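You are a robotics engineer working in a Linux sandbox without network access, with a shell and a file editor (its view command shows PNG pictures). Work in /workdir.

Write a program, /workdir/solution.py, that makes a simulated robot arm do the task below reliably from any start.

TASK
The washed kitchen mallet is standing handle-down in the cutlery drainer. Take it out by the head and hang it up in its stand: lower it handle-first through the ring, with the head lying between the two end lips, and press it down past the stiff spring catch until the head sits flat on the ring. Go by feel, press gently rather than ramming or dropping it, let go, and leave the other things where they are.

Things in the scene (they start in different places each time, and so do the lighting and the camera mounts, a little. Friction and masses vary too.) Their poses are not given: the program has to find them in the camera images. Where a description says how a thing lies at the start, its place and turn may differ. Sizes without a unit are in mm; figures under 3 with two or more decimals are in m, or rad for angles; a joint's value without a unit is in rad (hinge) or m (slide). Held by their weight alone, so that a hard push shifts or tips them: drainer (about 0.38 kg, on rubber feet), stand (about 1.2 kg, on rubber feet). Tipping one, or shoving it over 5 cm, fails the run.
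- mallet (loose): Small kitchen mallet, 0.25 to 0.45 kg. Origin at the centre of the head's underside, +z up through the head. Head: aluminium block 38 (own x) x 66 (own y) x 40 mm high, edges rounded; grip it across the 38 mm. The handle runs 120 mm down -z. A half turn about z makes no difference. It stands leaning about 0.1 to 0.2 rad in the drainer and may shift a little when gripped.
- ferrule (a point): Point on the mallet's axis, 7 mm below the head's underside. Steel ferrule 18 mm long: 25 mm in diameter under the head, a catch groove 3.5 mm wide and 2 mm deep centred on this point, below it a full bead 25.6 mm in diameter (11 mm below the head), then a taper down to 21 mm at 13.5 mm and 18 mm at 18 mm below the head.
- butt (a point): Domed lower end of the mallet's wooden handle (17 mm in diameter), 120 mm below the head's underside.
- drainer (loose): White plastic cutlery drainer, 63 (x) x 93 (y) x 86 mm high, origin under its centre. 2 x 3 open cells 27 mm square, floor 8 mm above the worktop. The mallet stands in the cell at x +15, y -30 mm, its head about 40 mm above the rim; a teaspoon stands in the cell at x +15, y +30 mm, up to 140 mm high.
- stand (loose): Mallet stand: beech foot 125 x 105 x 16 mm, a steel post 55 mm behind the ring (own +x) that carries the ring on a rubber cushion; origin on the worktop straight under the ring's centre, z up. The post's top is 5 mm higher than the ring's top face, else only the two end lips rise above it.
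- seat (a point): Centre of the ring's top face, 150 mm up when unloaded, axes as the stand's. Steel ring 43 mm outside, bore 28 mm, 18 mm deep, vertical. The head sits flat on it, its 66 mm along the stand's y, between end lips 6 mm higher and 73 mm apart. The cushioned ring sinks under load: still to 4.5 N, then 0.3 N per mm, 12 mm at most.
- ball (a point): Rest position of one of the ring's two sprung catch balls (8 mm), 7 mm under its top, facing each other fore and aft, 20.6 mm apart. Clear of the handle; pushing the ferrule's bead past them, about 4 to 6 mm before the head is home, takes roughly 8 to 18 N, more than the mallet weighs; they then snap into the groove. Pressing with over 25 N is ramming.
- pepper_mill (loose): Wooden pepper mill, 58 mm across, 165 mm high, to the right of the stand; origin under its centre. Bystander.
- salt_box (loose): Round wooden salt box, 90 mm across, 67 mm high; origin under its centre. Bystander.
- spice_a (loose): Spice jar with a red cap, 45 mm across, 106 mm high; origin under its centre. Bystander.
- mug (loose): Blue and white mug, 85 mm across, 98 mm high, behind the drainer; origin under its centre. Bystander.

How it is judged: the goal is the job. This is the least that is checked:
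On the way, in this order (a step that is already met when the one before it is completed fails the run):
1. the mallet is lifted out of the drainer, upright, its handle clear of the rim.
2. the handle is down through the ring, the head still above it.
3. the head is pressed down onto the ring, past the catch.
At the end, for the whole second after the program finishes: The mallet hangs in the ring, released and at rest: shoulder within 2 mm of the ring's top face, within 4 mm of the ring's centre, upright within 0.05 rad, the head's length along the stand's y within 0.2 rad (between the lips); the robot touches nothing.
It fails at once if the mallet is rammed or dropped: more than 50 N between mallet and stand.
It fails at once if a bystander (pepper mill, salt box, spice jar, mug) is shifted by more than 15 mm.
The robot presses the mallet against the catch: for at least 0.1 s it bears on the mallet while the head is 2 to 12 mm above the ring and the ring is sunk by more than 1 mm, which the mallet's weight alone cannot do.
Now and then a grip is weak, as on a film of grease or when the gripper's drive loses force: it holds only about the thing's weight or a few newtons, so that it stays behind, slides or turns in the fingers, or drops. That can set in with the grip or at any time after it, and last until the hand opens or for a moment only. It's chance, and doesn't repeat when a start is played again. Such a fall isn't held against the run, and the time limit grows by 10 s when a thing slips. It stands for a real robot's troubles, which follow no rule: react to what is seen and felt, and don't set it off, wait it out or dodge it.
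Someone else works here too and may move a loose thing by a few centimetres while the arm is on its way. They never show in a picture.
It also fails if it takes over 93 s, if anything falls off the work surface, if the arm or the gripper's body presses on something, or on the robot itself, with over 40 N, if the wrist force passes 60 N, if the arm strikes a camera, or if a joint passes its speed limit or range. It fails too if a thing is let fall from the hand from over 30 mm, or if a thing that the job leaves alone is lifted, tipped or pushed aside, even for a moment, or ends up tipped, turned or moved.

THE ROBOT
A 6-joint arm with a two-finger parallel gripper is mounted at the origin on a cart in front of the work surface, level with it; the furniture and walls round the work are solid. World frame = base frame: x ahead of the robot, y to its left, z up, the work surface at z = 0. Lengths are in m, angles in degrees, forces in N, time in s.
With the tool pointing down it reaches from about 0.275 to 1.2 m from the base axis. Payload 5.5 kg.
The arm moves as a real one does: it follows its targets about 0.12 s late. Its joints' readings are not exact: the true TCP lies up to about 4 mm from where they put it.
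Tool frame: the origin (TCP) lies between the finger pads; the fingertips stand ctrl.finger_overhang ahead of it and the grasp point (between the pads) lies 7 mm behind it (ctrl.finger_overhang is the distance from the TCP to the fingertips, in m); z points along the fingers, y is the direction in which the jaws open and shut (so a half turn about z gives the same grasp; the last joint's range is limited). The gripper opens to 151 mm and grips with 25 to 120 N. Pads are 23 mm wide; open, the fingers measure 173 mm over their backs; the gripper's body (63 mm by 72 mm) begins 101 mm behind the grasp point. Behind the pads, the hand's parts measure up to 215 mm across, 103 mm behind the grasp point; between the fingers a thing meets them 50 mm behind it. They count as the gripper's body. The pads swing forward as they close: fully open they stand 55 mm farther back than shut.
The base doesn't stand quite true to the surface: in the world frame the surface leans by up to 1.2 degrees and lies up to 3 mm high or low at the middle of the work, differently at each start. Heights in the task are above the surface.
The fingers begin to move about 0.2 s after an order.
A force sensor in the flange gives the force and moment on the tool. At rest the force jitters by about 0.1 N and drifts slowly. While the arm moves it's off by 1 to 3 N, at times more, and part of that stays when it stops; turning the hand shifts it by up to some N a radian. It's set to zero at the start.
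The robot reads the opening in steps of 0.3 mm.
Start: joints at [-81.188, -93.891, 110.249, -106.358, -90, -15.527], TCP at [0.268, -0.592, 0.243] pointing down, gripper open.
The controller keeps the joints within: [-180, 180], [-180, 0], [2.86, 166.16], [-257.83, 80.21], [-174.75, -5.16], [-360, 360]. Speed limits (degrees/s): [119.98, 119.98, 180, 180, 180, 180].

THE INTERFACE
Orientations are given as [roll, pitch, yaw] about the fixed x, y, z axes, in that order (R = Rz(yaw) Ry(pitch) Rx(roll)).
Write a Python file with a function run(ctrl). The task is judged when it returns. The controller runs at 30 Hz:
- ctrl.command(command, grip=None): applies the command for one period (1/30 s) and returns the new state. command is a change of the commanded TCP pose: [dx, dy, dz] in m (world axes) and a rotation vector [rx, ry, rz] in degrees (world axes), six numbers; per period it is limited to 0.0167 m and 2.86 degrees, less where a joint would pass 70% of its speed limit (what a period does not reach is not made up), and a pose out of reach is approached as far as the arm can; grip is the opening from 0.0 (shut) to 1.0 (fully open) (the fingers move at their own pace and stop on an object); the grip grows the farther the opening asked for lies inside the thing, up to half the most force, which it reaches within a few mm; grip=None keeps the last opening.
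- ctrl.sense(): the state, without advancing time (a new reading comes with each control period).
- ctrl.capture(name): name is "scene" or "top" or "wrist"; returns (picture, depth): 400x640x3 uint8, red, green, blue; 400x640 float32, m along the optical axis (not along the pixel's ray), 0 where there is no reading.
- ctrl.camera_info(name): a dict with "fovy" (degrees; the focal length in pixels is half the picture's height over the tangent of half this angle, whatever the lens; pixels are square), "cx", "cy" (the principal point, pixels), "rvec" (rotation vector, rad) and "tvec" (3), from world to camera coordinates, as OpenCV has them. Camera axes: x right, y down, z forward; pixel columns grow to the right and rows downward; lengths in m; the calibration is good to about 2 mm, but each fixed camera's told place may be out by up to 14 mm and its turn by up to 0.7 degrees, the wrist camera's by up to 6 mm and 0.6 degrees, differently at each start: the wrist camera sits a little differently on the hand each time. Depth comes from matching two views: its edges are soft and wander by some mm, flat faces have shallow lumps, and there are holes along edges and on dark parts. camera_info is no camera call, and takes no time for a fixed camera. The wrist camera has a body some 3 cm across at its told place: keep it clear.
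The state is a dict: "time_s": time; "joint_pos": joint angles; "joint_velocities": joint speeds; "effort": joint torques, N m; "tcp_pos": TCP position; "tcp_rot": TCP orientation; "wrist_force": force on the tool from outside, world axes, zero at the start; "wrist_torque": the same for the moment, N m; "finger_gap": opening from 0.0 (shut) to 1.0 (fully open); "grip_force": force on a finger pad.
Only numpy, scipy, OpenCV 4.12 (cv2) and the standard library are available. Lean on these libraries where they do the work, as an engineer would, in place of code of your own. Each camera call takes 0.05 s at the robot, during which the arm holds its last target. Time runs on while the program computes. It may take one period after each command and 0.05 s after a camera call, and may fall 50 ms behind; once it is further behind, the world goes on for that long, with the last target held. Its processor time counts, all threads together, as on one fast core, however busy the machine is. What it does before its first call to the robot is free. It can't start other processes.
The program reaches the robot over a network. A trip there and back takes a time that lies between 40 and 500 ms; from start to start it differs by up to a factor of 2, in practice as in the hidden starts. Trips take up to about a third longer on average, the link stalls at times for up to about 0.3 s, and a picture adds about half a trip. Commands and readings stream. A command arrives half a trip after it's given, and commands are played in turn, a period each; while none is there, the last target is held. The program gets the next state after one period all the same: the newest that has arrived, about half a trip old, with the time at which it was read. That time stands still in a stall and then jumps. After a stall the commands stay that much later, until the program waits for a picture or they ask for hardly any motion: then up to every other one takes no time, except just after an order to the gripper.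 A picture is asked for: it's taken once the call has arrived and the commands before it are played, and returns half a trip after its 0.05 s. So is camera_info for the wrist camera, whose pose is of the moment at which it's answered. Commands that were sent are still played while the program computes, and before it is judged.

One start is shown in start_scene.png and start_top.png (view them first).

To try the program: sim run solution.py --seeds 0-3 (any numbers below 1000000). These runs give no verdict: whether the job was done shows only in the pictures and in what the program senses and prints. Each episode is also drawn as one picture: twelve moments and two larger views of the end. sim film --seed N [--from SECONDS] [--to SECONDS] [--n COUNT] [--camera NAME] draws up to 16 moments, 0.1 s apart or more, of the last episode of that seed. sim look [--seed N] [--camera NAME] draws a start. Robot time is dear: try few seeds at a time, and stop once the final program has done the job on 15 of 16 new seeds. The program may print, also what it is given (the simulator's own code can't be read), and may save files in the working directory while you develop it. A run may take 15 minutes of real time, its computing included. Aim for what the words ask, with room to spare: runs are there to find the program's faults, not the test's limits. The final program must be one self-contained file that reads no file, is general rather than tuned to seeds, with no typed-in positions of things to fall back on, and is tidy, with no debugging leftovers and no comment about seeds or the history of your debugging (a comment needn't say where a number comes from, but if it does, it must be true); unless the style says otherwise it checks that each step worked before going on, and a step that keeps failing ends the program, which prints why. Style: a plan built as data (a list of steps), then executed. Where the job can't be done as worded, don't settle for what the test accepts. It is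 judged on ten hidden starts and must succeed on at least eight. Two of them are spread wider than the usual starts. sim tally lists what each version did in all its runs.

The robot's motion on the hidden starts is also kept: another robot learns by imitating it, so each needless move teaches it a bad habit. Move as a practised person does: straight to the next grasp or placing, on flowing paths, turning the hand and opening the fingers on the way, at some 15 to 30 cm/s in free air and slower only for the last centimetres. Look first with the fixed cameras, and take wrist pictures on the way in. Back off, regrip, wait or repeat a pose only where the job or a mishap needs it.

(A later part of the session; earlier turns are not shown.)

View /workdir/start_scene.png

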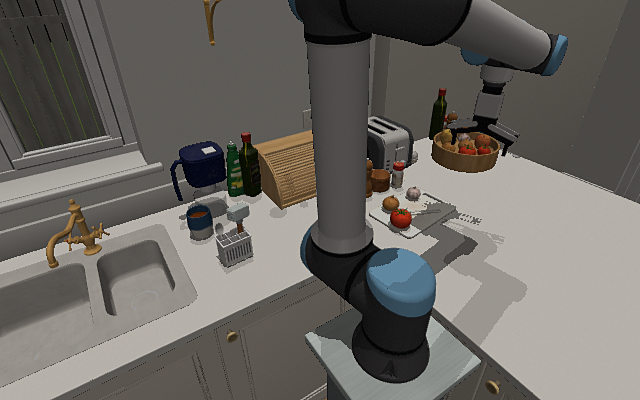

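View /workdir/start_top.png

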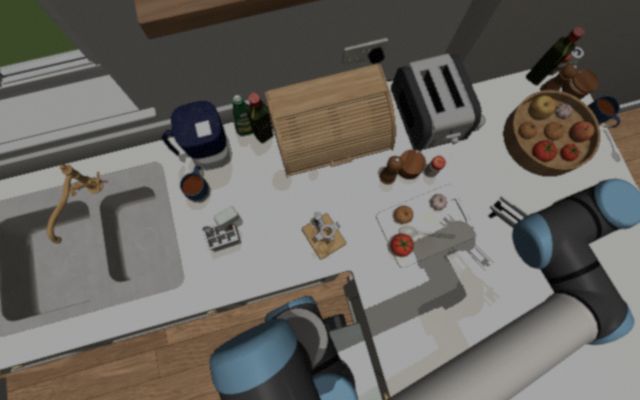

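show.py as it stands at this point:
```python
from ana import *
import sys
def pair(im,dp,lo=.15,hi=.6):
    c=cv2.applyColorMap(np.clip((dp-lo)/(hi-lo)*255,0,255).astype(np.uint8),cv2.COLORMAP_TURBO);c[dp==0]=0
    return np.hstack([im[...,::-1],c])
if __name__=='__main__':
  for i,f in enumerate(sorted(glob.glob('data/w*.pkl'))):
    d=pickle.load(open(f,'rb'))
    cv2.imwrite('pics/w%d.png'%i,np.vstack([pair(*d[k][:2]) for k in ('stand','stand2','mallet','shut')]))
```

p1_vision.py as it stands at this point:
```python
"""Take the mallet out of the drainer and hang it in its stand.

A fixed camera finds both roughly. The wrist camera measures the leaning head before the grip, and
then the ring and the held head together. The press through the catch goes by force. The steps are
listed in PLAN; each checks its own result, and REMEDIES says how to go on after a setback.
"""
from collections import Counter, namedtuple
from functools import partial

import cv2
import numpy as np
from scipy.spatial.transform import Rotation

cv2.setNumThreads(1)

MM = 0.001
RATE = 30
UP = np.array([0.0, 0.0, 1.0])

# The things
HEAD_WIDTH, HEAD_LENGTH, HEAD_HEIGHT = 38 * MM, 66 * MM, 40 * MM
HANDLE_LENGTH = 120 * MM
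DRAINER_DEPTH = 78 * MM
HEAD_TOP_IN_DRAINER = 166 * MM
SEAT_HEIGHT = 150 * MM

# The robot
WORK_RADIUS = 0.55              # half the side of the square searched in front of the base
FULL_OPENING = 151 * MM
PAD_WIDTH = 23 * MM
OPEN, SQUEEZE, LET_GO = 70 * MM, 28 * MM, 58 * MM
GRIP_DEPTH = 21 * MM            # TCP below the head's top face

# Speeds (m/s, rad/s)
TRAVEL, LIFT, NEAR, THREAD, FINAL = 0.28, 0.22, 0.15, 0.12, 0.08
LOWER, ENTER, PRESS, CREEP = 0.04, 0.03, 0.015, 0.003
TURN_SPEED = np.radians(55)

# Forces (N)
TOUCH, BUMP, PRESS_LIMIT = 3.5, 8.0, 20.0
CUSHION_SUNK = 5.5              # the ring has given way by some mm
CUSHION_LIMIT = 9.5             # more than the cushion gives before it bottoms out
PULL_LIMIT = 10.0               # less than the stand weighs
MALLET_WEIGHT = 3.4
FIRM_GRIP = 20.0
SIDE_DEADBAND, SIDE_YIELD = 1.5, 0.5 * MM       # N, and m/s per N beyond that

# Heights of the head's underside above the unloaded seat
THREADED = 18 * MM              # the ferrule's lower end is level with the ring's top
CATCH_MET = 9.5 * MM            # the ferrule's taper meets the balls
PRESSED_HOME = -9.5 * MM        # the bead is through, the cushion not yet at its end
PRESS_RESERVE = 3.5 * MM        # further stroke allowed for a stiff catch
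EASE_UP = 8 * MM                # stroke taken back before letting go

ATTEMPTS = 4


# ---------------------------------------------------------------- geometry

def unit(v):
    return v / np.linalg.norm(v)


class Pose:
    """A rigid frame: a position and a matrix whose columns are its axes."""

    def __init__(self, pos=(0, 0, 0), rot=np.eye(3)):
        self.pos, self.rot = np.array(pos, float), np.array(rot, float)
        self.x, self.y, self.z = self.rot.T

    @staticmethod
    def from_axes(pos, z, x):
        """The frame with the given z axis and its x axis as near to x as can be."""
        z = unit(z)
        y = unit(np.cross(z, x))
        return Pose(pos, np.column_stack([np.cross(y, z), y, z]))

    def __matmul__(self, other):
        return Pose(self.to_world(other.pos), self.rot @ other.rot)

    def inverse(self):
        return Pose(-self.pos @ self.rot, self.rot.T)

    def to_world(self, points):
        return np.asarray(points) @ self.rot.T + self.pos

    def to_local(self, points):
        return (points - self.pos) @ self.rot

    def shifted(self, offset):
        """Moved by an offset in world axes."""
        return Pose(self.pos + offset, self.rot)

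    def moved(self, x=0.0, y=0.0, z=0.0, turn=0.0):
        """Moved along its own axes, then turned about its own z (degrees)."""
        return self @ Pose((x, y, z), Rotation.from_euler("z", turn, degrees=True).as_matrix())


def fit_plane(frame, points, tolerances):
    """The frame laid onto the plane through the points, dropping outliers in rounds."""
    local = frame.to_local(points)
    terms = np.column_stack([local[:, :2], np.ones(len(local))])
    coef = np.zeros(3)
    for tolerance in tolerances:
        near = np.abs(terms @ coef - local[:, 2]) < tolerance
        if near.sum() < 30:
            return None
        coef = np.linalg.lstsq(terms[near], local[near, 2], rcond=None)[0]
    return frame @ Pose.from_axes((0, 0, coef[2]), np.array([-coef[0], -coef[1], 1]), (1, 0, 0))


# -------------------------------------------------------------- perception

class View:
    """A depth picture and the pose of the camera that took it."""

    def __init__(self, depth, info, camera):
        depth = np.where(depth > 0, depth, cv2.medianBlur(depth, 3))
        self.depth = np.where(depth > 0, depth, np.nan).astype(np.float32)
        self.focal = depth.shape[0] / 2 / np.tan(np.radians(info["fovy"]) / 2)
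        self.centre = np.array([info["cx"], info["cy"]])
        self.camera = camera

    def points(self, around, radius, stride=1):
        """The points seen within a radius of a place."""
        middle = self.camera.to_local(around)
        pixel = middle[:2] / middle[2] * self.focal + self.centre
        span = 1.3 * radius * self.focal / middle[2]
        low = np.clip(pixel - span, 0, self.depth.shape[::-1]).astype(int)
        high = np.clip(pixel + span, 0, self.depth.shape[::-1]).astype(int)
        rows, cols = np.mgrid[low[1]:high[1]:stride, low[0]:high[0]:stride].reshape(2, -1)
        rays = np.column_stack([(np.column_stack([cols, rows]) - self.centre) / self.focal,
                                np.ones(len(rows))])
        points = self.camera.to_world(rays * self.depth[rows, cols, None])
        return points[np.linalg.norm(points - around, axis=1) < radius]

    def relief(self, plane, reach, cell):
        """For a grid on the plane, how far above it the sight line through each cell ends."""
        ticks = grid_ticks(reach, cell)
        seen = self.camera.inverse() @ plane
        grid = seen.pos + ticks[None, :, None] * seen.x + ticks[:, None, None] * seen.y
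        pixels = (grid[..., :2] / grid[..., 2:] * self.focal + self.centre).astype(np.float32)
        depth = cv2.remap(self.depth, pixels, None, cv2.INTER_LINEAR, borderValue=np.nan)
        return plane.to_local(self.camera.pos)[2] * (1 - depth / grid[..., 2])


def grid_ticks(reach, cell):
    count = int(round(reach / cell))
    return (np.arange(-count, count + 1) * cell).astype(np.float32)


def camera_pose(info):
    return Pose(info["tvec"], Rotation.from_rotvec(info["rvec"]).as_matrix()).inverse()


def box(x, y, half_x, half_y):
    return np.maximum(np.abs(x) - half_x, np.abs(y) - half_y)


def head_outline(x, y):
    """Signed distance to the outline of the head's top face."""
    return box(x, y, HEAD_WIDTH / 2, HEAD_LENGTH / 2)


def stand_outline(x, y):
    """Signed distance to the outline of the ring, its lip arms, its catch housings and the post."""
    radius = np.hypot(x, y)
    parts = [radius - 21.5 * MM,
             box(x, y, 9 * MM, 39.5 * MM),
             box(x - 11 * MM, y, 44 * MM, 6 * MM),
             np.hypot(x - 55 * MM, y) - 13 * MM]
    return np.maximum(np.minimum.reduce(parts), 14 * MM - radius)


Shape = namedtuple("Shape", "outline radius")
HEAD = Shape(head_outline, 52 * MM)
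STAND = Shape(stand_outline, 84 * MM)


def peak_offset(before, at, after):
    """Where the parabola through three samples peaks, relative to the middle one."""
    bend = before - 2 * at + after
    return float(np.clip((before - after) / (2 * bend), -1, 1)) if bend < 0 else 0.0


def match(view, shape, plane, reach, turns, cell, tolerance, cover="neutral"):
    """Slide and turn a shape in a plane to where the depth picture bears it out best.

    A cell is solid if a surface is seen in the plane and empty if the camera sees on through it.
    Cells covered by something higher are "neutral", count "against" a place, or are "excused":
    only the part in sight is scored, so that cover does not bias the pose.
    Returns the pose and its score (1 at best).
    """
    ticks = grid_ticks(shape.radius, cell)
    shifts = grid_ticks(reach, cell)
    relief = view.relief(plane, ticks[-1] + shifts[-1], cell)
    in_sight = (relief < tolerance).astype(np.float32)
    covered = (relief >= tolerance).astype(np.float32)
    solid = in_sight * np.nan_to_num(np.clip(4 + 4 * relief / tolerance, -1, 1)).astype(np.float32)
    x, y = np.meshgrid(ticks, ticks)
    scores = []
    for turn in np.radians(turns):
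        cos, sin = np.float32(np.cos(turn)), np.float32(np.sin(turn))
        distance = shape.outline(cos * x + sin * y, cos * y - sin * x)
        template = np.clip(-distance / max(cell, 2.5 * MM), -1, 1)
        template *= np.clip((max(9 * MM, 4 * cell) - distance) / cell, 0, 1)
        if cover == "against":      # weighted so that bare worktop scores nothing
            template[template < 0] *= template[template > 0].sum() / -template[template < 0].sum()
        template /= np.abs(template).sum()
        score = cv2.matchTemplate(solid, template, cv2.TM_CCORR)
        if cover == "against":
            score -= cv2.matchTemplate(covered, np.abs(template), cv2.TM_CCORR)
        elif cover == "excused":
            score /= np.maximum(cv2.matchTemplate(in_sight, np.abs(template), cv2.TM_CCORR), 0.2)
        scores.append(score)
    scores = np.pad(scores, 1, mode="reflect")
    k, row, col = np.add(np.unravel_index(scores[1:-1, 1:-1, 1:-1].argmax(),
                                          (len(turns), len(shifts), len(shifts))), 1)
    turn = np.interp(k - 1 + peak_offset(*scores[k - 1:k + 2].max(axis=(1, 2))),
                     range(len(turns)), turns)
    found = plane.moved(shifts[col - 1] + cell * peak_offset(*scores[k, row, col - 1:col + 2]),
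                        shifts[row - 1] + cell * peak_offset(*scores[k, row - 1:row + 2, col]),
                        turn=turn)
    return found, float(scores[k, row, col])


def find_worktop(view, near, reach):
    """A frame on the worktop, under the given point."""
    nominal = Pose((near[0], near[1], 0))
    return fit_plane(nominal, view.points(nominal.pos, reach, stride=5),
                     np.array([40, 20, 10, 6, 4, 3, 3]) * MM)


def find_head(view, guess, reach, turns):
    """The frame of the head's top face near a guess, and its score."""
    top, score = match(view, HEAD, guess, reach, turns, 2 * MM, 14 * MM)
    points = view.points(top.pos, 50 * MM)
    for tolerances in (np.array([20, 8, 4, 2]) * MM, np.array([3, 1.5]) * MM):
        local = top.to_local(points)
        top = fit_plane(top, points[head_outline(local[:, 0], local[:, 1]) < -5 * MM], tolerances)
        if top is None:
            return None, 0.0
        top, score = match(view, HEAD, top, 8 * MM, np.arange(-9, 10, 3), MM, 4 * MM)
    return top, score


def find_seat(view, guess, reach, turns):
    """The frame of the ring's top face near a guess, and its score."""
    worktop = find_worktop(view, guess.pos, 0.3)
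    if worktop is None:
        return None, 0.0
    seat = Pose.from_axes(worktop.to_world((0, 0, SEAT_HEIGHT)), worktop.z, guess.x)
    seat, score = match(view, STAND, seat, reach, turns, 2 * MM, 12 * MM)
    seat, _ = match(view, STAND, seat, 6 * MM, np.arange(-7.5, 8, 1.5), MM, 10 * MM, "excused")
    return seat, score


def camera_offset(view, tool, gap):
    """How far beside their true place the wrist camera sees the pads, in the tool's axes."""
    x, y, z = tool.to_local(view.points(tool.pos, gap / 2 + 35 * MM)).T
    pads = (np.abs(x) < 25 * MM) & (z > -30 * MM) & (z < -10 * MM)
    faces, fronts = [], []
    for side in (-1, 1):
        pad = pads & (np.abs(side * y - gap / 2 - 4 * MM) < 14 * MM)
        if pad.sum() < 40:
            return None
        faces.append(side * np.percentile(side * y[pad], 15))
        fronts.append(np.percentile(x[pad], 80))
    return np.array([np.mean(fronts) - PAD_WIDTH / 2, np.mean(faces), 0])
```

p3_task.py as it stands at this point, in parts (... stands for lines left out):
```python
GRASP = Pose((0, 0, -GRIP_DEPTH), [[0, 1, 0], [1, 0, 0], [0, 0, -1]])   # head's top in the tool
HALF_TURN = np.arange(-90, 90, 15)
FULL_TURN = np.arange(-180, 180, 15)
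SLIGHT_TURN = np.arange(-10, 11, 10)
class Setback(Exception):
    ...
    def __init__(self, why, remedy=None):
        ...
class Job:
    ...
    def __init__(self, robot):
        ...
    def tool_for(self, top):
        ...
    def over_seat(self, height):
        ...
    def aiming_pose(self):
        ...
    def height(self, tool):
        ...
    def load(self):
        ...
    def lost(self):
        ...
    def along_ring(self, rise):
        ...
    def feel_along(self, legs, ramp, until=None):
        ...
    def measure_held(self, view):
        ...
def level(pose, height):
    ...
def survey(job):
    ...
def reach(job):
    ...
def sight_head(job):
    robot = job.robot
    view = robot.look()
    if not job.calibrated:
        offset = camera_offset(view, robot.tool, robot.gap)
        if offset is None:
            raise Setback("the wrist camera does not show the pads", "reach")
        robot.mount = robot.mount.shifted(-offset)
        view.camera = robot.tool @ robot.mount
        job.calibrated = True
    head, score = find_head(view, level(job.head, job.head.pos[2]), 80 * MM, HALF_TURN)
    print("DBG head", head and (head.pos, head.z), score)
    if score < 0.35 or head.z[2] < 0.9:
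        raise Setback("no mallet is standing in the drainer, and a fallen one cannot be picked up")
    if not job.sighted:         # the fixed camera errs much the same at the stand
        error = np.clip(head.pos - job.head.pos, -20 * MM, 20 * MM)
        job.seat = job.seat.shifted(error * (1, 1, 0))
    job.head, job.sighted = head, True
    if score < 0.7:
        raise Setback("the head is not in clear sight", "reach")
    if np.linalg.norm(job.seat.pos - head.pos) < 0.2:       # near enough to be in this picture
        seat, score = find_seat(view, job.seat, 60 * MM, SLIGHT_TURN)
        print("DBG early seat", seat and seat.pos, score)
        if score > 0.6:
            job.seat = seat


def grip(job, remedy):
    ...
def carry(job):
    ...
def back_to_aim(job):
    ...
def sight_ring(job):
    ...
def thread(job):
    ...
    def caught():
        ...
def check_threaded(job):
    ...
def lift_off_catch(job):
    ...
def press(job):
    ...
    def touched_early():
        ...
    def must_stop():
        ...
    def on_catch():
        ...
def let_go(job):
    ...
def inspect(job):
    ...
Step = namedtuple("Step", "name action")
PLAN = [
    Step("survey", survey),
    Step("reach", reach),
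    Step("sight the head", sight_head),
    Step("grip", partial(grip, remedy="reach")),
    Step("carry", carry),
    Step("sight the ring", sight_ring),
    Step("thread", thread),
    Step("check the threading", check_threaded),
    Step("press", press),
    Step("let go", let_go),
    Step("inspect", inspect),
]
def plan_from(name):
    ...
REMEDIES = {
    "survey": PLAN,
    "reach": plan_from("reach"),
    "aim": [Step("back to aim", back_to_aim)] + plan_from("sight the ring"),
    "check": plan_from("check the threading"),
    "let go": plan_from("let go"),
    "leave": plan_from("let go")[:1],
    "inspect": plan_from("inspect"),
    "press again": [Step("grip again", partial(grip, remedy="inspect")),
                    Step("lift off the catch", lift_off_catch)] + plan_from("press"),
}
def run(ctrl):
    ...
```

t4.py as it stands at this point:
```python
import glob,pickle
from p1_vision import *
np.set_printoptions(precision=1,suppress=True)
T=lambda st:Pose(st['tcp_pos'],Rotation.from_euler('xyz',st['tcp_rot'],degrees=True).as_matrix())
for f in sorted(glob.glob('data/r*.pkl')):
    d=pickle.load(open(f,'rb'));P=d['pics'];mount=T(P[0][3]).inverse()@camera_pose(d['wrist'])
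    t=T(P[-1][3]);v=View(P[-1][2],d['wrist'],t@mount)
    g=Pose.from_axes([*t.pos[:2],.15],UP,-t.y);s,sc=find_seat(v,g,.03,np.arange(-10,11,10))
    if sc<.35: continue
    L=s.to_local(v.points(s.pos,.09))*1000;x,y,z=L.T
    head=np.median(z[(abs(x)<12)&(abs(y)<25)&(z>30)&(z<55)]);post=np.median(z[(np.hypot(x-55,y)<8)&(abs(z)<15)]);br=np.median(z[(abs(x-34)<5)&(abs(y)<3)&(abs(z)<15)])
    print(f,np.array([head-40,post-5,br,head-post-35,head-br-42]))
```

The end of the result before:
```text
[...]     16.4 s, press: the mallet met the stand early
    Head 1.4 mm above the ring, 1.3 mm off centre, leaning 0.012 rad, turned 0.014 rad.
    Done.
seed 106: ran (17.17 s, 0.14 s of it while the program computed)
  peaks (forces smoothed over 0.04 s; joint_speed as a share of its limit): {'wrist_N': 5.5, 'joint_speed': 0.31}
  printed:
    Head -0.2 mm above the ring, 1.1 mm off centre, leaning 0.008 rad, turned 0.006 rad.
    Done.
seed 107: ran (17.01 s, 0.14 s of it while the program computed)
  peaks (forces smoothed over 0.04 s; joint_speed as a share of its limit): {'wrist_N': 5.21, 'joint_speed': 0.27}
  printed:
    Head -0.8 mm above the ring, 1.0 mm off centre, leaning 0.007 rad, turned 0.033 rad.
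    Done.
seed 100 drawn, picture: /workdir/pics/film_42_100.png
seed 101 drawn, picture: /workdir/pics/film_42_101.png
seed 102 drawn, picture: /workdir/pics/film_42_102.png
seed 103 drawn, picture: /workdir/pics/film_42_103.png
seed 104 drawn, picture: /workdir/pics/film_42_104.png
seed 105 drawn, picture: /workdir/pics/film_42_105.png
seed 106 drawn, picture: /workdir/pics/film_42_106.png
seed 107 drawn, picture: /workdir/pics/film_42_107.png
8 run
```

```bash
cd /workdir; sim run solution.py --seeds 108-115; sim tally | tail -3
```

```text
seed 108: ran (16.88 s, 0.19 s of it while the program computed)
  peaks (forces smoothed over 0.04 s; joint_speed as a share of its limit): {'wrist_N': 5.42, 'joint_speed': 0.29}; upsets: ['stand was moved 27 mm at 2.4 s']
  printed:
    Head 0.5 mm above the ring, 1.2 mm off centre, leaning 0.008 rad, turned 0.016 rad.
    Done.
seed 109: ran (16.56 s, 0.13 s of it while the program computed)
  peaks (forces smoothed over 0.04 s; joint_speed as a share of its limit): {'wrist_N': 4.86, 'joint_speed': 0.29}
  printed:
    Head 0.2 mm above the ring, 1.1 mm off centre, leaning 0.006 rad, turned 0.016 rad.
    Done.
seed 110: ran (17.74 s, 0.14 s of it while the program computed)
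  peaks (forces smoothed over 0.04 s; joint_speed as a share of its limit): {'wrist_N': 6.04, 'joint_speed': 0.33}
  printed:
    Head 0.2 mm above the ring, 0.5 mm off centre, leaning 0.004 rad, turned 0.037 rad.
    Done.
seed 111: ran (17.83 s, 0.16 s of it while the program computed)
  peaks (forces smoothed over 0.04 s; joint_speed as a share of its limit): {'wrist_N': 5.15, 'joint_speed': 0.29}
  printed:
    Head 1.3 mm above the ring, 1.1 mm off centre, leaning 0.004 rad, turned 0.015 rad.
    Done.
seed 112: ran (18.15 s, 0.12 s of it while the program computed)
  peaks (forces smoothed over 0.04 s; joint_speed as a share of its limit): {'wrist_N': 4.76, 'joint_speed': 0.31}
  printed:
    Head 0.4 mm above the ring, 0.3 mm off centre, leaning 0.006 rad, turned 0.040 rad.
    Done.
seed 113: ran (16.97 s, 0.12 s of it while the program computed)
  peaks (forces smoothed over 0.04 s; joint_speed as a share of its limit): {'wrist_N': 6.21, 'joint_speed': 0.33}
  printed:
    Head 0.1 mm above the ring, 1.9 mm off centre, leaning 0.013 rad, turned 0.017 rad.
    Done.
seed 114: ran (20.24 s, 0.13 s of it while the program computed)
  peaks (forces smoothed over 0.04 s; joint_speed as a share of its limit): {'wrist_N': 5.56, 'joint_speed': 0.38}
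  printed:
    4.7 s, sight the head: the head is not in clear sight
    Head 0.4 mm above the ring, 0.4 mm off centre, leaning 0.005 rad, turned 0.003 rad.
    Done.
seed 115: ran (17.62 s, 0.13 s of it while the program computed)
  peaks (forces smoothed over 0.04 s; joint_speed as a share of its limit): {'wrist_N': 5.67, 'joint_speed': 0.41}
  printed:
    Head -0.0 mm above the ring, 1.2 mm off centre, leaning 0.007 rad, turned 0.017 rad.
    Done.
seed 108 drawn, picture: /workdir/pics/film_50_108.png
seed 109 drawn, picture: /workdir/pics/film_50_109.png
seed 110 drawn, picture: /workdir/pics/film_50_110.png
seed 111 drawn, picture: /workdir/pics/film_50_111.png
seed 112 drawn, picture: /workdir/pics/film_50_112.png
seed 113 drawn, picture: /workdir/pics/film_50_113.png
seed 114 drawn, picture: /workdir/pics/film_50_114.png
seed 115 drawn, picture: /workdir/pics/film_50_115.png
8 run
version 15, dev_late.py: 1 runs, on seeds 17; peak wrist force 6 N, highest fall 2 mm, largest shift of a thing to be left alone 0 mm
version 16, dev_press.py: 1 runs, on seeds 14; peak wrist force 6 N, highest fall 3 mm, largest shift of a thing to be left alone 0 mm
version 17, solution.py as it stands: 16 runs, on seeds 100-115; peak wrist force 7 N, highest fall 0 mm, largest shift of a thing to be left alone 0 mm
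```

```bash
cd /workdir; python3 - <<'E'
import cv2,glob,numpy as np
T=[]
for s in range(100,116):
    im=cv2.imread(glob.glob('pics/film_*_%d.png'%s)[0]);c=im[750:1010,170:470].copy();cv2.putText(c,str(s),(4,18),0,.6,(0,0,255),2);T.append(c)
cv2.imwrite('pics/ends.png',np.vstack([np.hstack(T[i:i+4]) for i in range(0,16,4)]))
E
cp $(sim film --seed 114 --from 4.2 --to 8 --n 8 --camera wrist | awk '{print $2}') pics/s114.png
```

View /workdir/pics/ends.png

View /workdir/pics/s114.png

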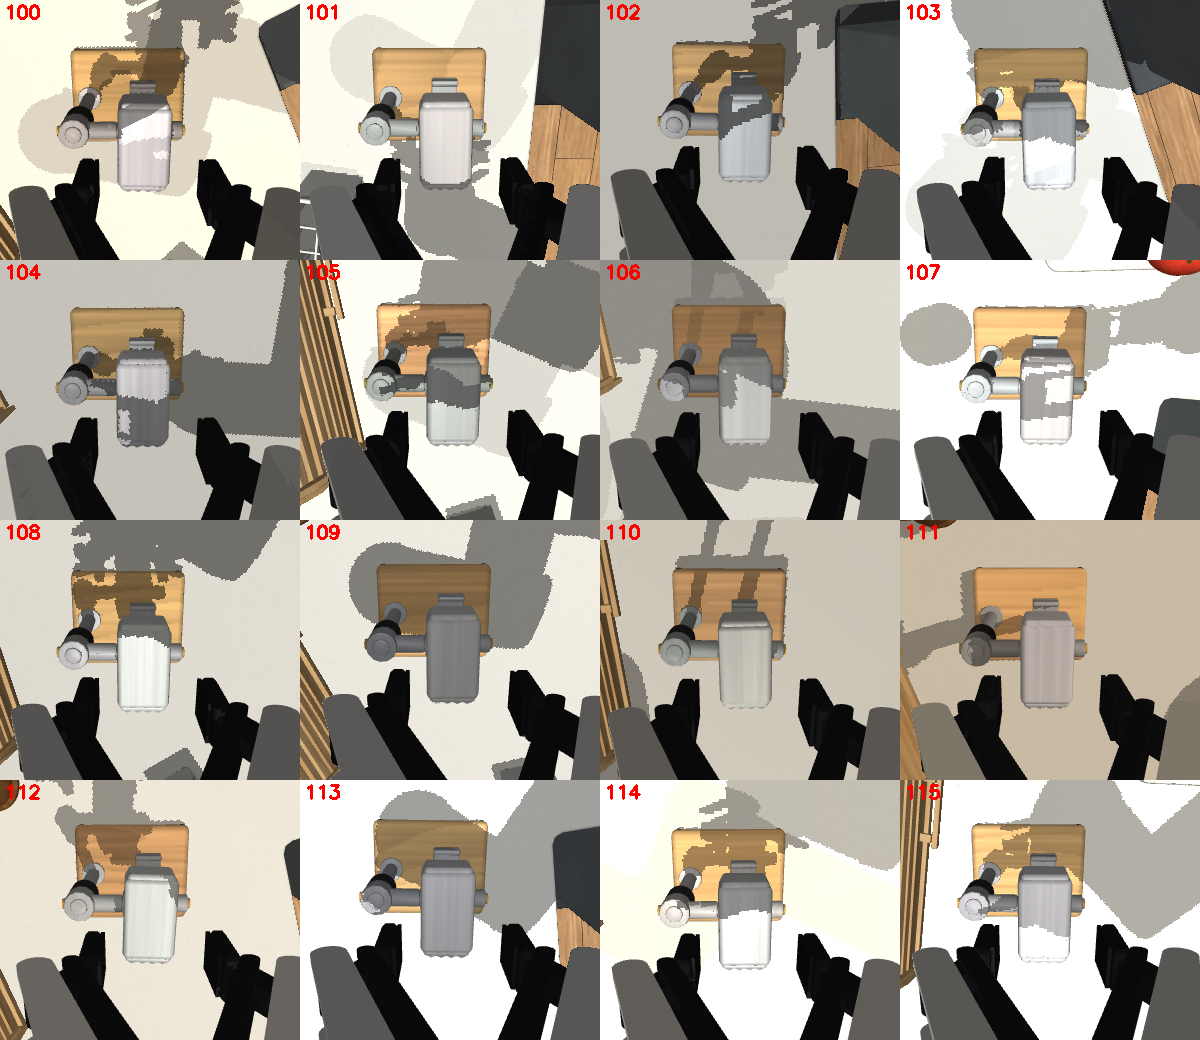

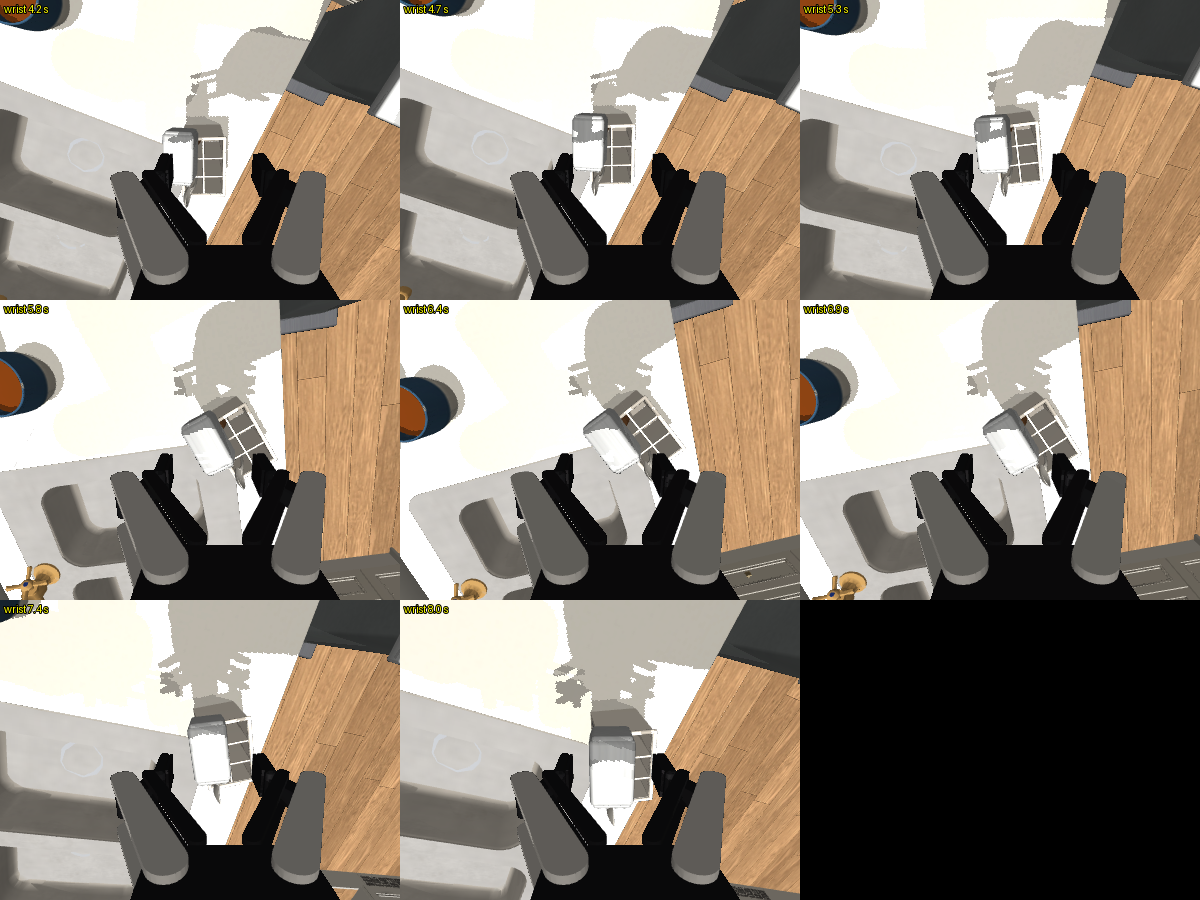

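```bash
cd /workdir; (cat p1_vision.py p2_motion.py p3_task.py; echo "PLAN[3:]=[]; REMEDIES['reach']=[]"; cat logwrap.py) > dev.py; sim run dev.py --seeds 114 | tee out.txt; f=$(grep -o 'data/r.*pkl' out.txt); python3 - $f <<'E'
from show import *
d=pickle.load(open(sys.argv[1],'rb'));p=d['pics'][1]
cv2.imwrite('pics/a.png',cv2.resize(pair(p[1][100:300,220:420],p[2][100:300,220:420],.2,.45),None,fx=3,fy=3,interpolation=cv2.INTER_NEAREST))
E
```

View /workdir/pics/a.png

```text
seed 114: ran (6.04 s, 0.07 s of it while the program computed)
  peaks (forces smoothed over 0.04 s; joint_speed as a share of its limit): {'wrist_N': 1.49, 'joint_speed': 0.38}
  printed:
    DBG survey [0.4282 0.2891 0.1556] 0.7807844877243042 [ 0.4882 -0.1112  0.1451] 0.6635949611663818
    DBG head (array([0.4508, 0.3017, 0.1519]), array([ 0.1752, -0.0623,  0.9826])) 0.536994993686676
    4.7 s, sight the head: the head is not in clear sight
    Done.
    data/r223089545.pkl
seed 114 drawn, picture: /workdir/pics/film_51_114.png
1 run
```

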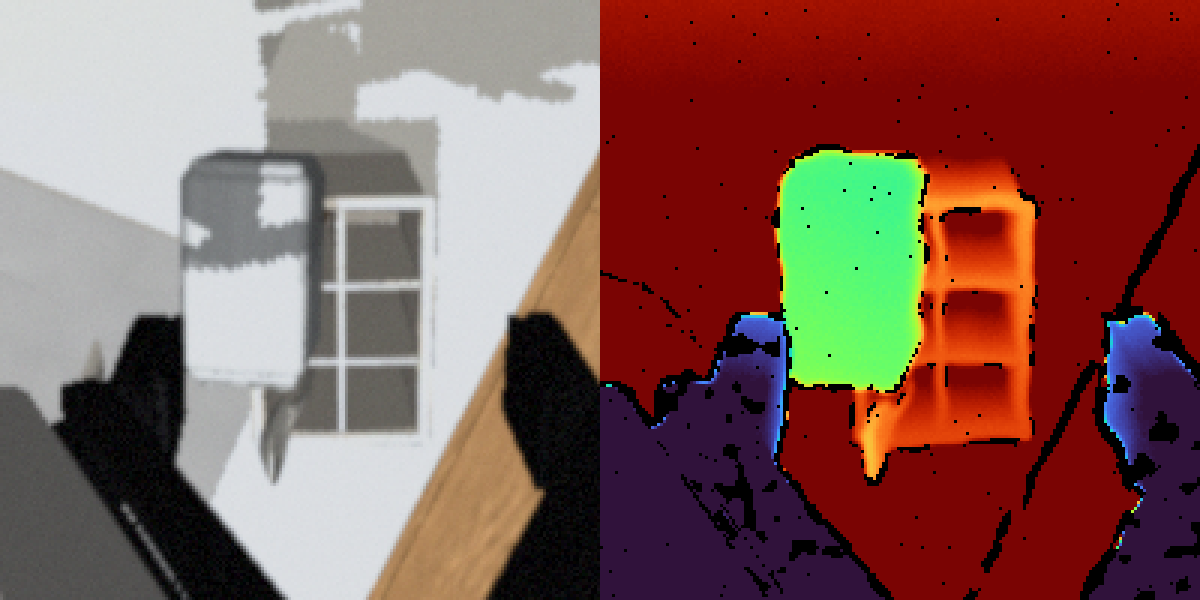

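```bash
cd /workdir; cp p1_vision.py old_vision.py; python3 - <<'E'
def rep(s,a,b):
    assert s.count(a)==1,a
    return s.replace(a,b)
s=open('p1_vision.py').read()
a=s.index("    top, score = match(view, HEAD, guess");b=s.index("def find_seat")
s=s[:a]+'''    top, score = match(view, HEAD, guess, reach, turns, 2 * MM, 18 * MM)
    points = view.points(top.pos, 55 * MM)
    for tolerances, shift, angles, cell in (([20, 8, 4, 2], 20 * MM, turns, 2 * MM),
                                            ([3, 1.5], 6 * MM, np.arange(-9, 10, 3), MM)):
        local = top.to_local(points)
        inside = head_outline(local[:, 0], local[:, 1]) < -5 * MM
        top = fit_plane(top, points[inside], np.array(tolerances) * MM)
        if top is None:
            return None, 0.0
        top, score = match(view, HEAD, top, shift, angles, cell, 4 * MM)
    return top, score


'''+s[b:]
open('p1_vision.py','w').write(s)
s=open('p3_task.py').read()
s=rep(s,'''    head, score = find_head(view, level(job.head, job.head.pos[2]), 80 * MM, HALF_TURN)
''','''    worktop = find_worktop(view, job.head.pos, 0.3) or Pose()
    guess = level(job.head, worktop.pos[2] + HEAD_TOP_IN_DRAINER)
    head, score = find_head(view, guess, 80 * MM, HALF_TURN)
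''')
open('p3_task.py','w').write(s)
E
cat > t5.py <<'E'
import glob,pickle
from p1_vision import *
import old_vision as O
np.set_printoptions(precision=2,suppress=True,linewidth=200)
T=lambda st:Pose(st['tcp_pos'],Rotation.from_euler('xyz',st['tcp_rot'],degrees=True).as_matrix())
G=Pose((0,0,-.021),[[0,1,0],[1,0,0],[0,0,-1]]);H=np.arange(-90,90,15)
for f in sorted(glob.glob('data/r*.pkl')):
    d=pickle.load(open(f,'rb'));P=d['pics'];mount=T(P[0][3]).inverse()@camera_pose(d['wrist'])
    t=T(P[1][3]);v=View(P[1][2],d['wrist'],t@mount);w=find_worktop(v,t.pos,.3)
    R=[find_head(v,Pose.from_axes([*t.pos[:2],w.pos[2]+.166+dz],UP,t.y),.08,H) for dz in (0,-.01,.01)]
    out=[round(w.pos[2]*1e3,1),round((R[0][0].pos[2]-w.pos[2])*1e3,1),np.array([r[1] for r in R]),round(max(np.linalg.norm(r[0].pos-R[0][0].pos) for r in R)*1e3,1)]
    if len(P)>3:
        t=T(P[2][3]);v=View(P[2][2],d['wrist'],t@mount)
        if P[2][3]['grip_force']>20:
            a,sa=find_head(v,t@G,.016,[0]);b,sb=O.find_head(v,t@G,.016,[0]);out+=['held',round(sa,2),(a.pos-b.pos)*1e3 if a and b else None]
        t=T(P[-1][3]);v=View(P[-1][2],d['wrist'],t@mount);s,_=find_seat(v,Pose.from_axes([*t.pos[:2],.15],UP,-t.y),.03,[-10,0,10])
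        a,sa=find_head(v,s.moved(z=.046),.02,H);out+=['end',round(sa,2),s.to_local(a.pos)*1e3 if a else None]
    print(f[6:-4],*out)
E
python3 t5.py
```

```text
221105941 -2.0 165.1 [0.9  0.91 0.91] 0.0 held 0.74 [ 0.08 -0.03  0.  ] end 0.9 [ 1.54  0.43 40.1 ]
221112833 2.5 164.4 [0.92 0.92 0.92] 0.2 held 0.75 [-0.01  0.03 -0.  ] end 0.9 [ 0.32  1.04 39.98]
221113051 0.4 165.1 [0.92 0.93 0.93] 0.1 held 0.73 [-0.06  0.14  0.01] end 0.91 [-0.03  2.36 40.59]
221116206 7.0 165.2 [0.92 0.92 0.92] 0.1 held 0.74 [-0.11  0.01  0.  ] end 0.91 [ 0.96  1.52 40.35]
221353620 -4.8 165.3 [0.92 0.92 0.92] 0.1 held 0.72 [-0.13  0.02  0.  ] end 0.91 [ 0.68  2.03 40.95]
221361644 8.8 164.0 [0.92 0.92 0.92] 0.0 held 0.74 [-0.15  0.1   0.01] end 0.91 [ 0.37  2.43 39.8 ]
221363203 5.5 165.3 [0.92 0.93 0.93] 0.0 held 0.74 [ 0.12 -0.08  0.  ] end 0.93 [ 0.5   3.47 41.13]
221364219 -3.3 164.5 [0.91 0.91 0.91] 0.1 held 0.73 [-0.01  0.01 -0.  ] end 0.9 [ 0.19  3.08 40.36]
221426044 -0.2 164.4 [0.91 0.91 0.91] 0.0 held 0.74 [ 0.04 -0.03  0.01] end 0.9 [ 0.91  2.78 40.1 ]
221426138 -1.3 164.8 [0.92 0.91 0.92] 0.1 held 0.74 [ 0.01 -0.01  0.01] end 0.91 [-0.04  0.76 39.94]
221426199 -1.7 164.9 [0.92 0.92 0.92] 0.2 held 0.73 [-0.04  0.06 -0.01] end 0.92 [ 0.43  0.51 40.64]
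221429469 -6.2 164.2 [0.88 0.87 0.87] 0.1 held 0.74 [-0.11  0.    0.  ] end 0.91 [ 0.77  0.91 39.71]
221770229 -0.7 165.1 [0.91 0.91 0.91] 0.3 end 0.9 [ 1.37  2.31 40.43]
221856012 2.3 165.4 [0.91 0.91 0.91] 0.1 held 0.73 [ 0.09 -0.07  0.01] end 0.89 [ 0.49  1.01 39.75]
221932111 -6.2 165.4 [0.92 0.92 0.92] 0.1 held 0.74 [-0.02  0.12  0.  ] end 0.91 [ 1.05  2.68 41.16]
221990143 4.7 165.3 [0.91 0.92 0.92] 0.1 held 0.75 [ 13.12 -28.04 -34.9 ] end 0.9 [ 0.59  2.43 40.07]
222054783 3.0 164.6 [0.92 0.92 0.92] 0.1 held 0.74 [0.13 0.01 0.  ] end 0.92 [ 0.05  2.59 40.35]
222220985 6.0 165.5 [0.86 0.86 0.86] 0.1 held 0.74 [-0.06 -0.05 -0.  ] end 0.91 [-0.1   1.62 40.19]
222270815 6.8 165.2 [0.91 0.91 0.91] 0.1 held 0.73 [0.06 0.13 0.01] end 0.0 None
222313893 1.4 164.3 [0.92 0.92 0.92] 0.1
222398707 -0.4 165.4 [0.92 0.92 0.92] 0.1 held 0.74 [-0.03  0.05  0.  ] end 0.9 [ 1.19  1.48 39.71]
222557909 6.8 165.2 [0.91 0.91 0.91] 0.1 held 0.73 [0.06 0.13 0.01] end 0.9 [ 1.16  3.08 39.85]
222613104 6.0 165.5 [0.86 0.86 0.86] 0.1 held 0.74 [0.03 0.02 0.  ] end 0.91 [ 0.11  2.68 40.47]
222684697 -6.2 165.4 [0.92 0.92 0.92] 0.0 held 0.73 [ 0.04 -0.27  0.  ] end 0.92 [ 0.58 -1.1  41.2 ]
223089545 -12.6 164.6 [0.86 0.86 0.86] 0.1
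```

```bash
cd /workdir; cat p1_vision.py p2_motion.py p3_task.py | grep -v '"DBG' > solution.py; sim run solution.py --seeds 114 | grep -v drawn; sim run solution.py --seeds 200-207 | grep -v drawn
```

```text
seed 114: ran (18.42 s, 0.12 s of it while the program computed)
  peaks (forces smoothed over 0.04 s; joint_speed as a share of its limit): {'wrist_N': 5.34, 'joint_speed': 0.38}
  printed:
    Head 0.5 mm above the ring, 0.7 mm off centre, leaning 0.005 rad, turned 0.001 rad.
    Done.
1 run
seed 200: ran (16.9 s, 0.06 s of it while the program computed)
  peaks (forces smoothed over 0.04 s; joint_speed as a share of its limit): {'wrist_N': 5.04, 'joint_speed': 0.31}
  printed:
    Head 1.3 mm above the ring, 1.1 mm off centre, leaning 0.007 rad, turned 0.012 rad.
    Done.
seed 201: ran (17.81 s, 0.05 s of it while the program computed)
  peaks (forces smoothed over 0.04 s; joint_speed as a share of its limit): {'wrist_N': 5.18, 'joint_speed': 0.36}
  printed:
    Head 0.3 mm above the ring, 1.6 mm off centre, leaning 0.005 rad, turned 0.010 rad.
    Done.
seed 202: ran (16.62 s, 0.16 s of it while the program computed)
  peaks (forces smoothed over 0.04 s; joint_speed as a share of its limit): {'wrist_N': 5.48, 'joint_speed': 0.27}
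  printed:
    Head 0.2 mm above the ring, 1.3 mm off centre, leaning 0.006 rad, turned 0.008 rad.
    Done.
seed 203: ran (18.32 s, 0.11 s of it while the program computed)
  peaks (forces smoothed over 0.04 s; joint_speed as a share of its limit): {'wrist_N': 5.77, 'joint_speed': 0.3}
  printed:
    Head 1.3 mm above the ring, 0.4 mm off centre, leaning 0.007 rad, turned 0.023 rad.
    Done.
seed 204: ran (16.98 s, 0.19 s of it while the program computed)
  peaks (forces smoothed over 0.04 s; joint_speed as a share of its limit): {'wrist_N': 6.54, 'joint_speed': 0.32}
  printed:
    Head 0.5 mm above the ring, 1.5 mm off centre, leaning 0.003 rad, turned 0.022 rad.
    Done.
seed 205: ran (16.15 s, 0.12 s of it while the program computed)
  peaks (forces smoothed over 0.04 s; joint_speed as a share of its limit): {'wrist_N': 5.93, 'joint_speed': 0.29}
  printed:
    Head -0.2 mm above the ring, 0.6 mm off centre, leaning 0.007 rad, turned 0.026 rad.
    Done.
seed 206: ran (17.64 s, 0.11 s of it while the program computed)
  peaks (forces smoothed over 0.04 s; joint_speed as a share of its limit): {'wrist_N': 5.06, 'joint_speed': 0.3}
  printed:
    Head -0.1 mm above the ring, 0.4 mm off centre, leaning 0.006 rad, turned 0.035 rad.
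    Done.
seed 207: ran (17.64 s, 0.18 s of it while the program computed)
  peaks (forces smoothed over 0.04 s; joint_speed as a share of its limit): {'wrist_N': 5.07, 'joint_speed': 0.29}; upsets: ['stand was moved 16 mm at 2.3 s']
  printed:
    Head 1.4 mm above the ring, 1.0 mm off centre, leaning 0.004 rad, turned 0.017 rad.
    Done.
8 run
```

```bash
cd /workdir; sim run solution.py --seeds 208-215 | grep -v drawn; sim tally; grep -n -i -E 'dbg|seed|debug' solution.py; python3 - <<'E'
import cv2,glob,numpy as np
T=[]
for s in range(200,216):
    im=cv2.imread(glob.glob('pics/film_*_%d.png'%s)[0]);c=im[750:1010,170:470].copy();cv2.putText(c,str(s),(4,18),0,.6,(0,0,255),2);T.append(c)
cv2.imwrite('pics/ends.png',np.vstack([np.hstack(T[i:i+4]) for i in range(0,16,4)]))
E
```

View /workdir/pics/ends.png

```text
seed 208: ran (16.82 s, 0.13 s of it while the program computed)
  peaks (forces smoothed over 0.04 s; joint_speed as a share of its limit): {'wrist_N': 5.88, 'joint_speed': 0.28}
  printed:
    Head 0.6 mm above the ring, 0.9 mm off centre, leaning 0.002 rad, turned 0.015 rad.
    Done.
seed 209: ran (16.7 s, 0.14 s of it while the program computed)
  peaks (forces smoothed over 0.04 s; joint_speed as a share of its limit): {'wrist_N': 6.36, 'joint_speed': 0.31}
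  printed:
    Head 1.6 mm above the ring, 1.5 mm off centre, leaning 0.006 rad, turned 0.038 rad.
    Done.
seed 210: ran (17.4 s, 0.2 s of it while the program computed)
  peaks (forces smoothed over 0.04 s; joint_speed as a share of its limit): {'wrist_N': 5.98, 'joint_speed': 0.31}
  printed:
    Head 0.7 mm above the ring, 0.8 mm off centre, leaning 0.007 rad, turned 0.024 rad.
    Done.
seed 211: ran (17.31 s, 0.19 s of it while the program computed)
  peaks (forces smoothed over 0.04 s; joint_speed as a share of its limit): {'wrist_N': 5.53, 'joint_speed': 0.3}
  printed:
    Head 0.6 mm above the ring, 1.2 mm off centre, leaning 0.007 rad, turned 0.004 rad.
    Done.
seed 212: ran (16.24 s, 0.19 s of it while the program computed)
  peaks (forces smoothed over 0.04 s; joint_speed as a share of its limit): {'wrist_N': 6.2, 'joint_speed': 0.32}
  printed:
    Head 0.1 mm above the ring, 1.4 mm off centre, leaning 0.002 rad, turned 0.019 rad.
    Done.
seed 213: ran (17.14 s, 0.15 s of it while the program computed)
  peaks (forces smoothed over 0.04 s; joint_speed as a share of its limit): {'wrist_N': 5.26, 'joint_speed': 0.29}
  printed:
    Head 0.1 mm above the ring, 0.5 mm off centre, leaning 0.004 rad, turned 0.001 rad.
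    Done.
seed 214: ran (17.87 s, 0.09 s of it while the program computed)
  peaks (forces smoothed over 0.04 s; joint_speed as a share of its limit): {'wrist_N': 6.22, 'joint_speed': 0.33}; upsets: ['stand was moved 24 mm at 2.3 s']
  printed:
    Head 0.9 mm above the ring, 2.2 mm off centre, leaning 0.002 rad, turned 0.002 rad.
    Done.
seed 215: ran (17.13 s, 0.12 s of it while the program computed)
  peaks (forces smoothed over 0.04 s; joint_speed as a share of its limit): {'wrist_N': 5.41, 'joint_speed': 0.3}; upsets: ['stand was moved 25 mm at 2.4 s']
  printed:
    Head 1.0 mm above the ring, 1.5 mm off centre, leaning 0.001 rad, turned 0.036 rad.
    Done.
8 run
versions 1-7: 25 runs
version 8, dev_slide.py: 1 runs, on seeds 15; peak wrist force 7 N, highest fall 2 mm, largest shift of a thing to be left alone 0 mm
version 9, dev_miss.py: 1 runs, on seeds 16; peak wrist force 29 N, highest fall 0 mm, largest shift of a thing to be left alone 0 mm
version 10, dev_late.py: 1 runs, on seeds 17; peak wrist force 32 N, highest fall 0 mm, largest shift of a thing to be left alone 0 mm
version 11, dev_press.py: 1 runs, on seeds 18; peak wrist force 6 N, highest fall 620 mm, largest shift of a thing to be left alone 0 mm
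version 12, dev_drop.py: 1 runs, on seeds 19; peak wrist force 5 N, highest fall 136 mm, largest shift of a thing to be left alone 0 mm
version 13, dev_ring.py: 1 runs, on seeds 20; peak wrist force 11 N, highest fall 25 mm, largest shift of a thing to be left alone 0 mm
version 14, dev_none.py: 1 runs, on seeds 18; peak wrist force 6 N, highest fall 0 mm, largest shift of a thing to be left alone 0 mm
version 15, dev_late.py: 1 runs, on seeds 17; peak wrist force 6 N, highest fall 2 mm, largest shift of a thing to be left alone 0 mm
version 16, dev_press.py: 1 runs, on seeds 14; peak wrist force 6 N, highest fall 3 mm, largest shift of a thing to be left alone 0 mm
version 17, solution.py: 16 runs, on seeds 100-115; peak wrist force 7 N, highest fall 0 mm, largest shift of a thing to be left alone 0 mm
version 18, dev.py: 1 runs, on seeds 114; peak wrist force 2 N, highest fall 0 mm, largest shift of a thing to be left alone 0 mm
version 19, solution.py as it stands: 17 runs, on seeds 114,200-215; peak wrist force 6 N, highest fall 0 mm, largest shift of a thing to be left alone 0 mm
```

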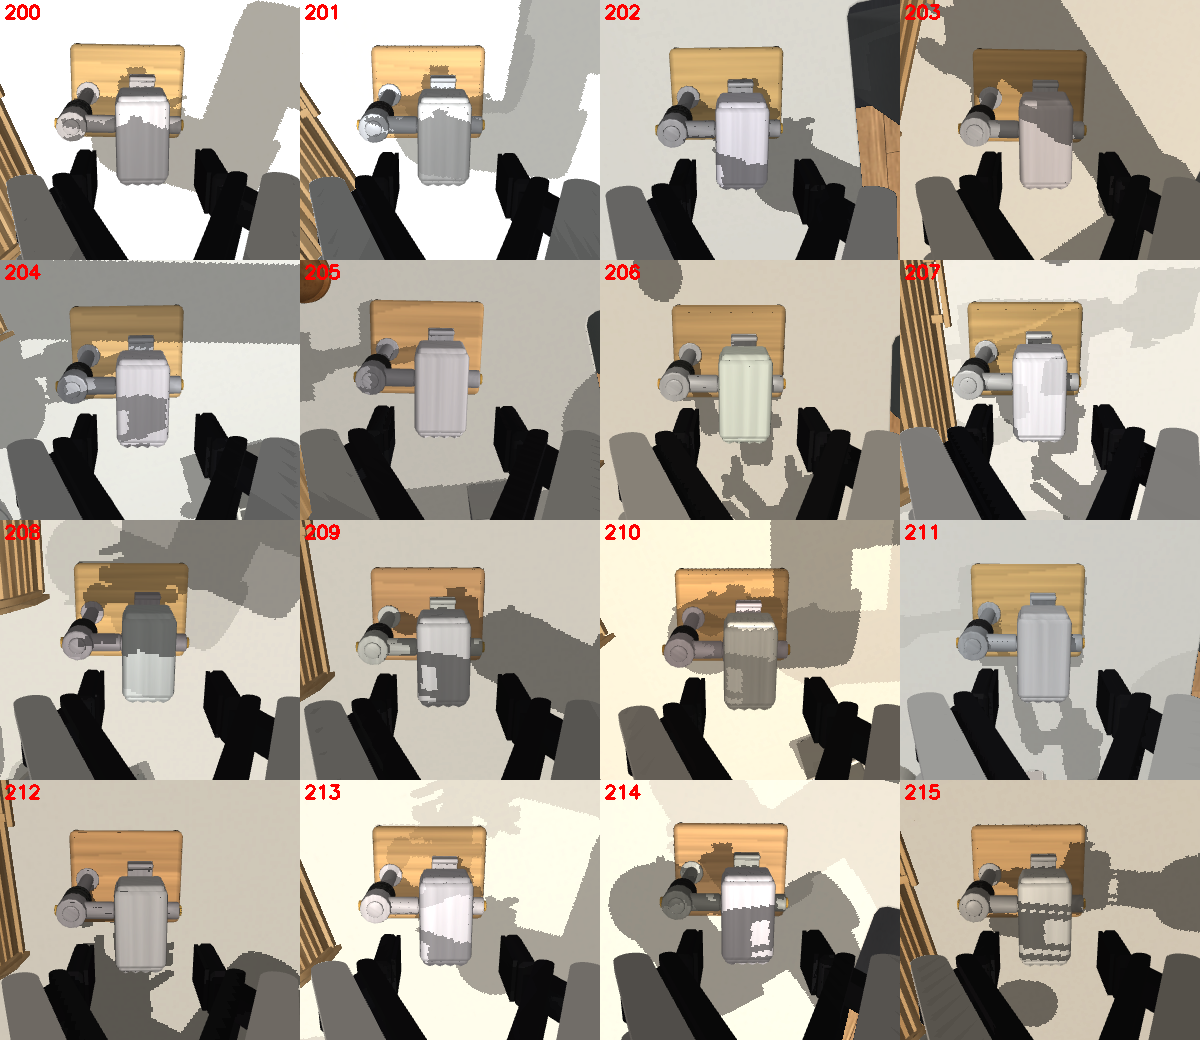

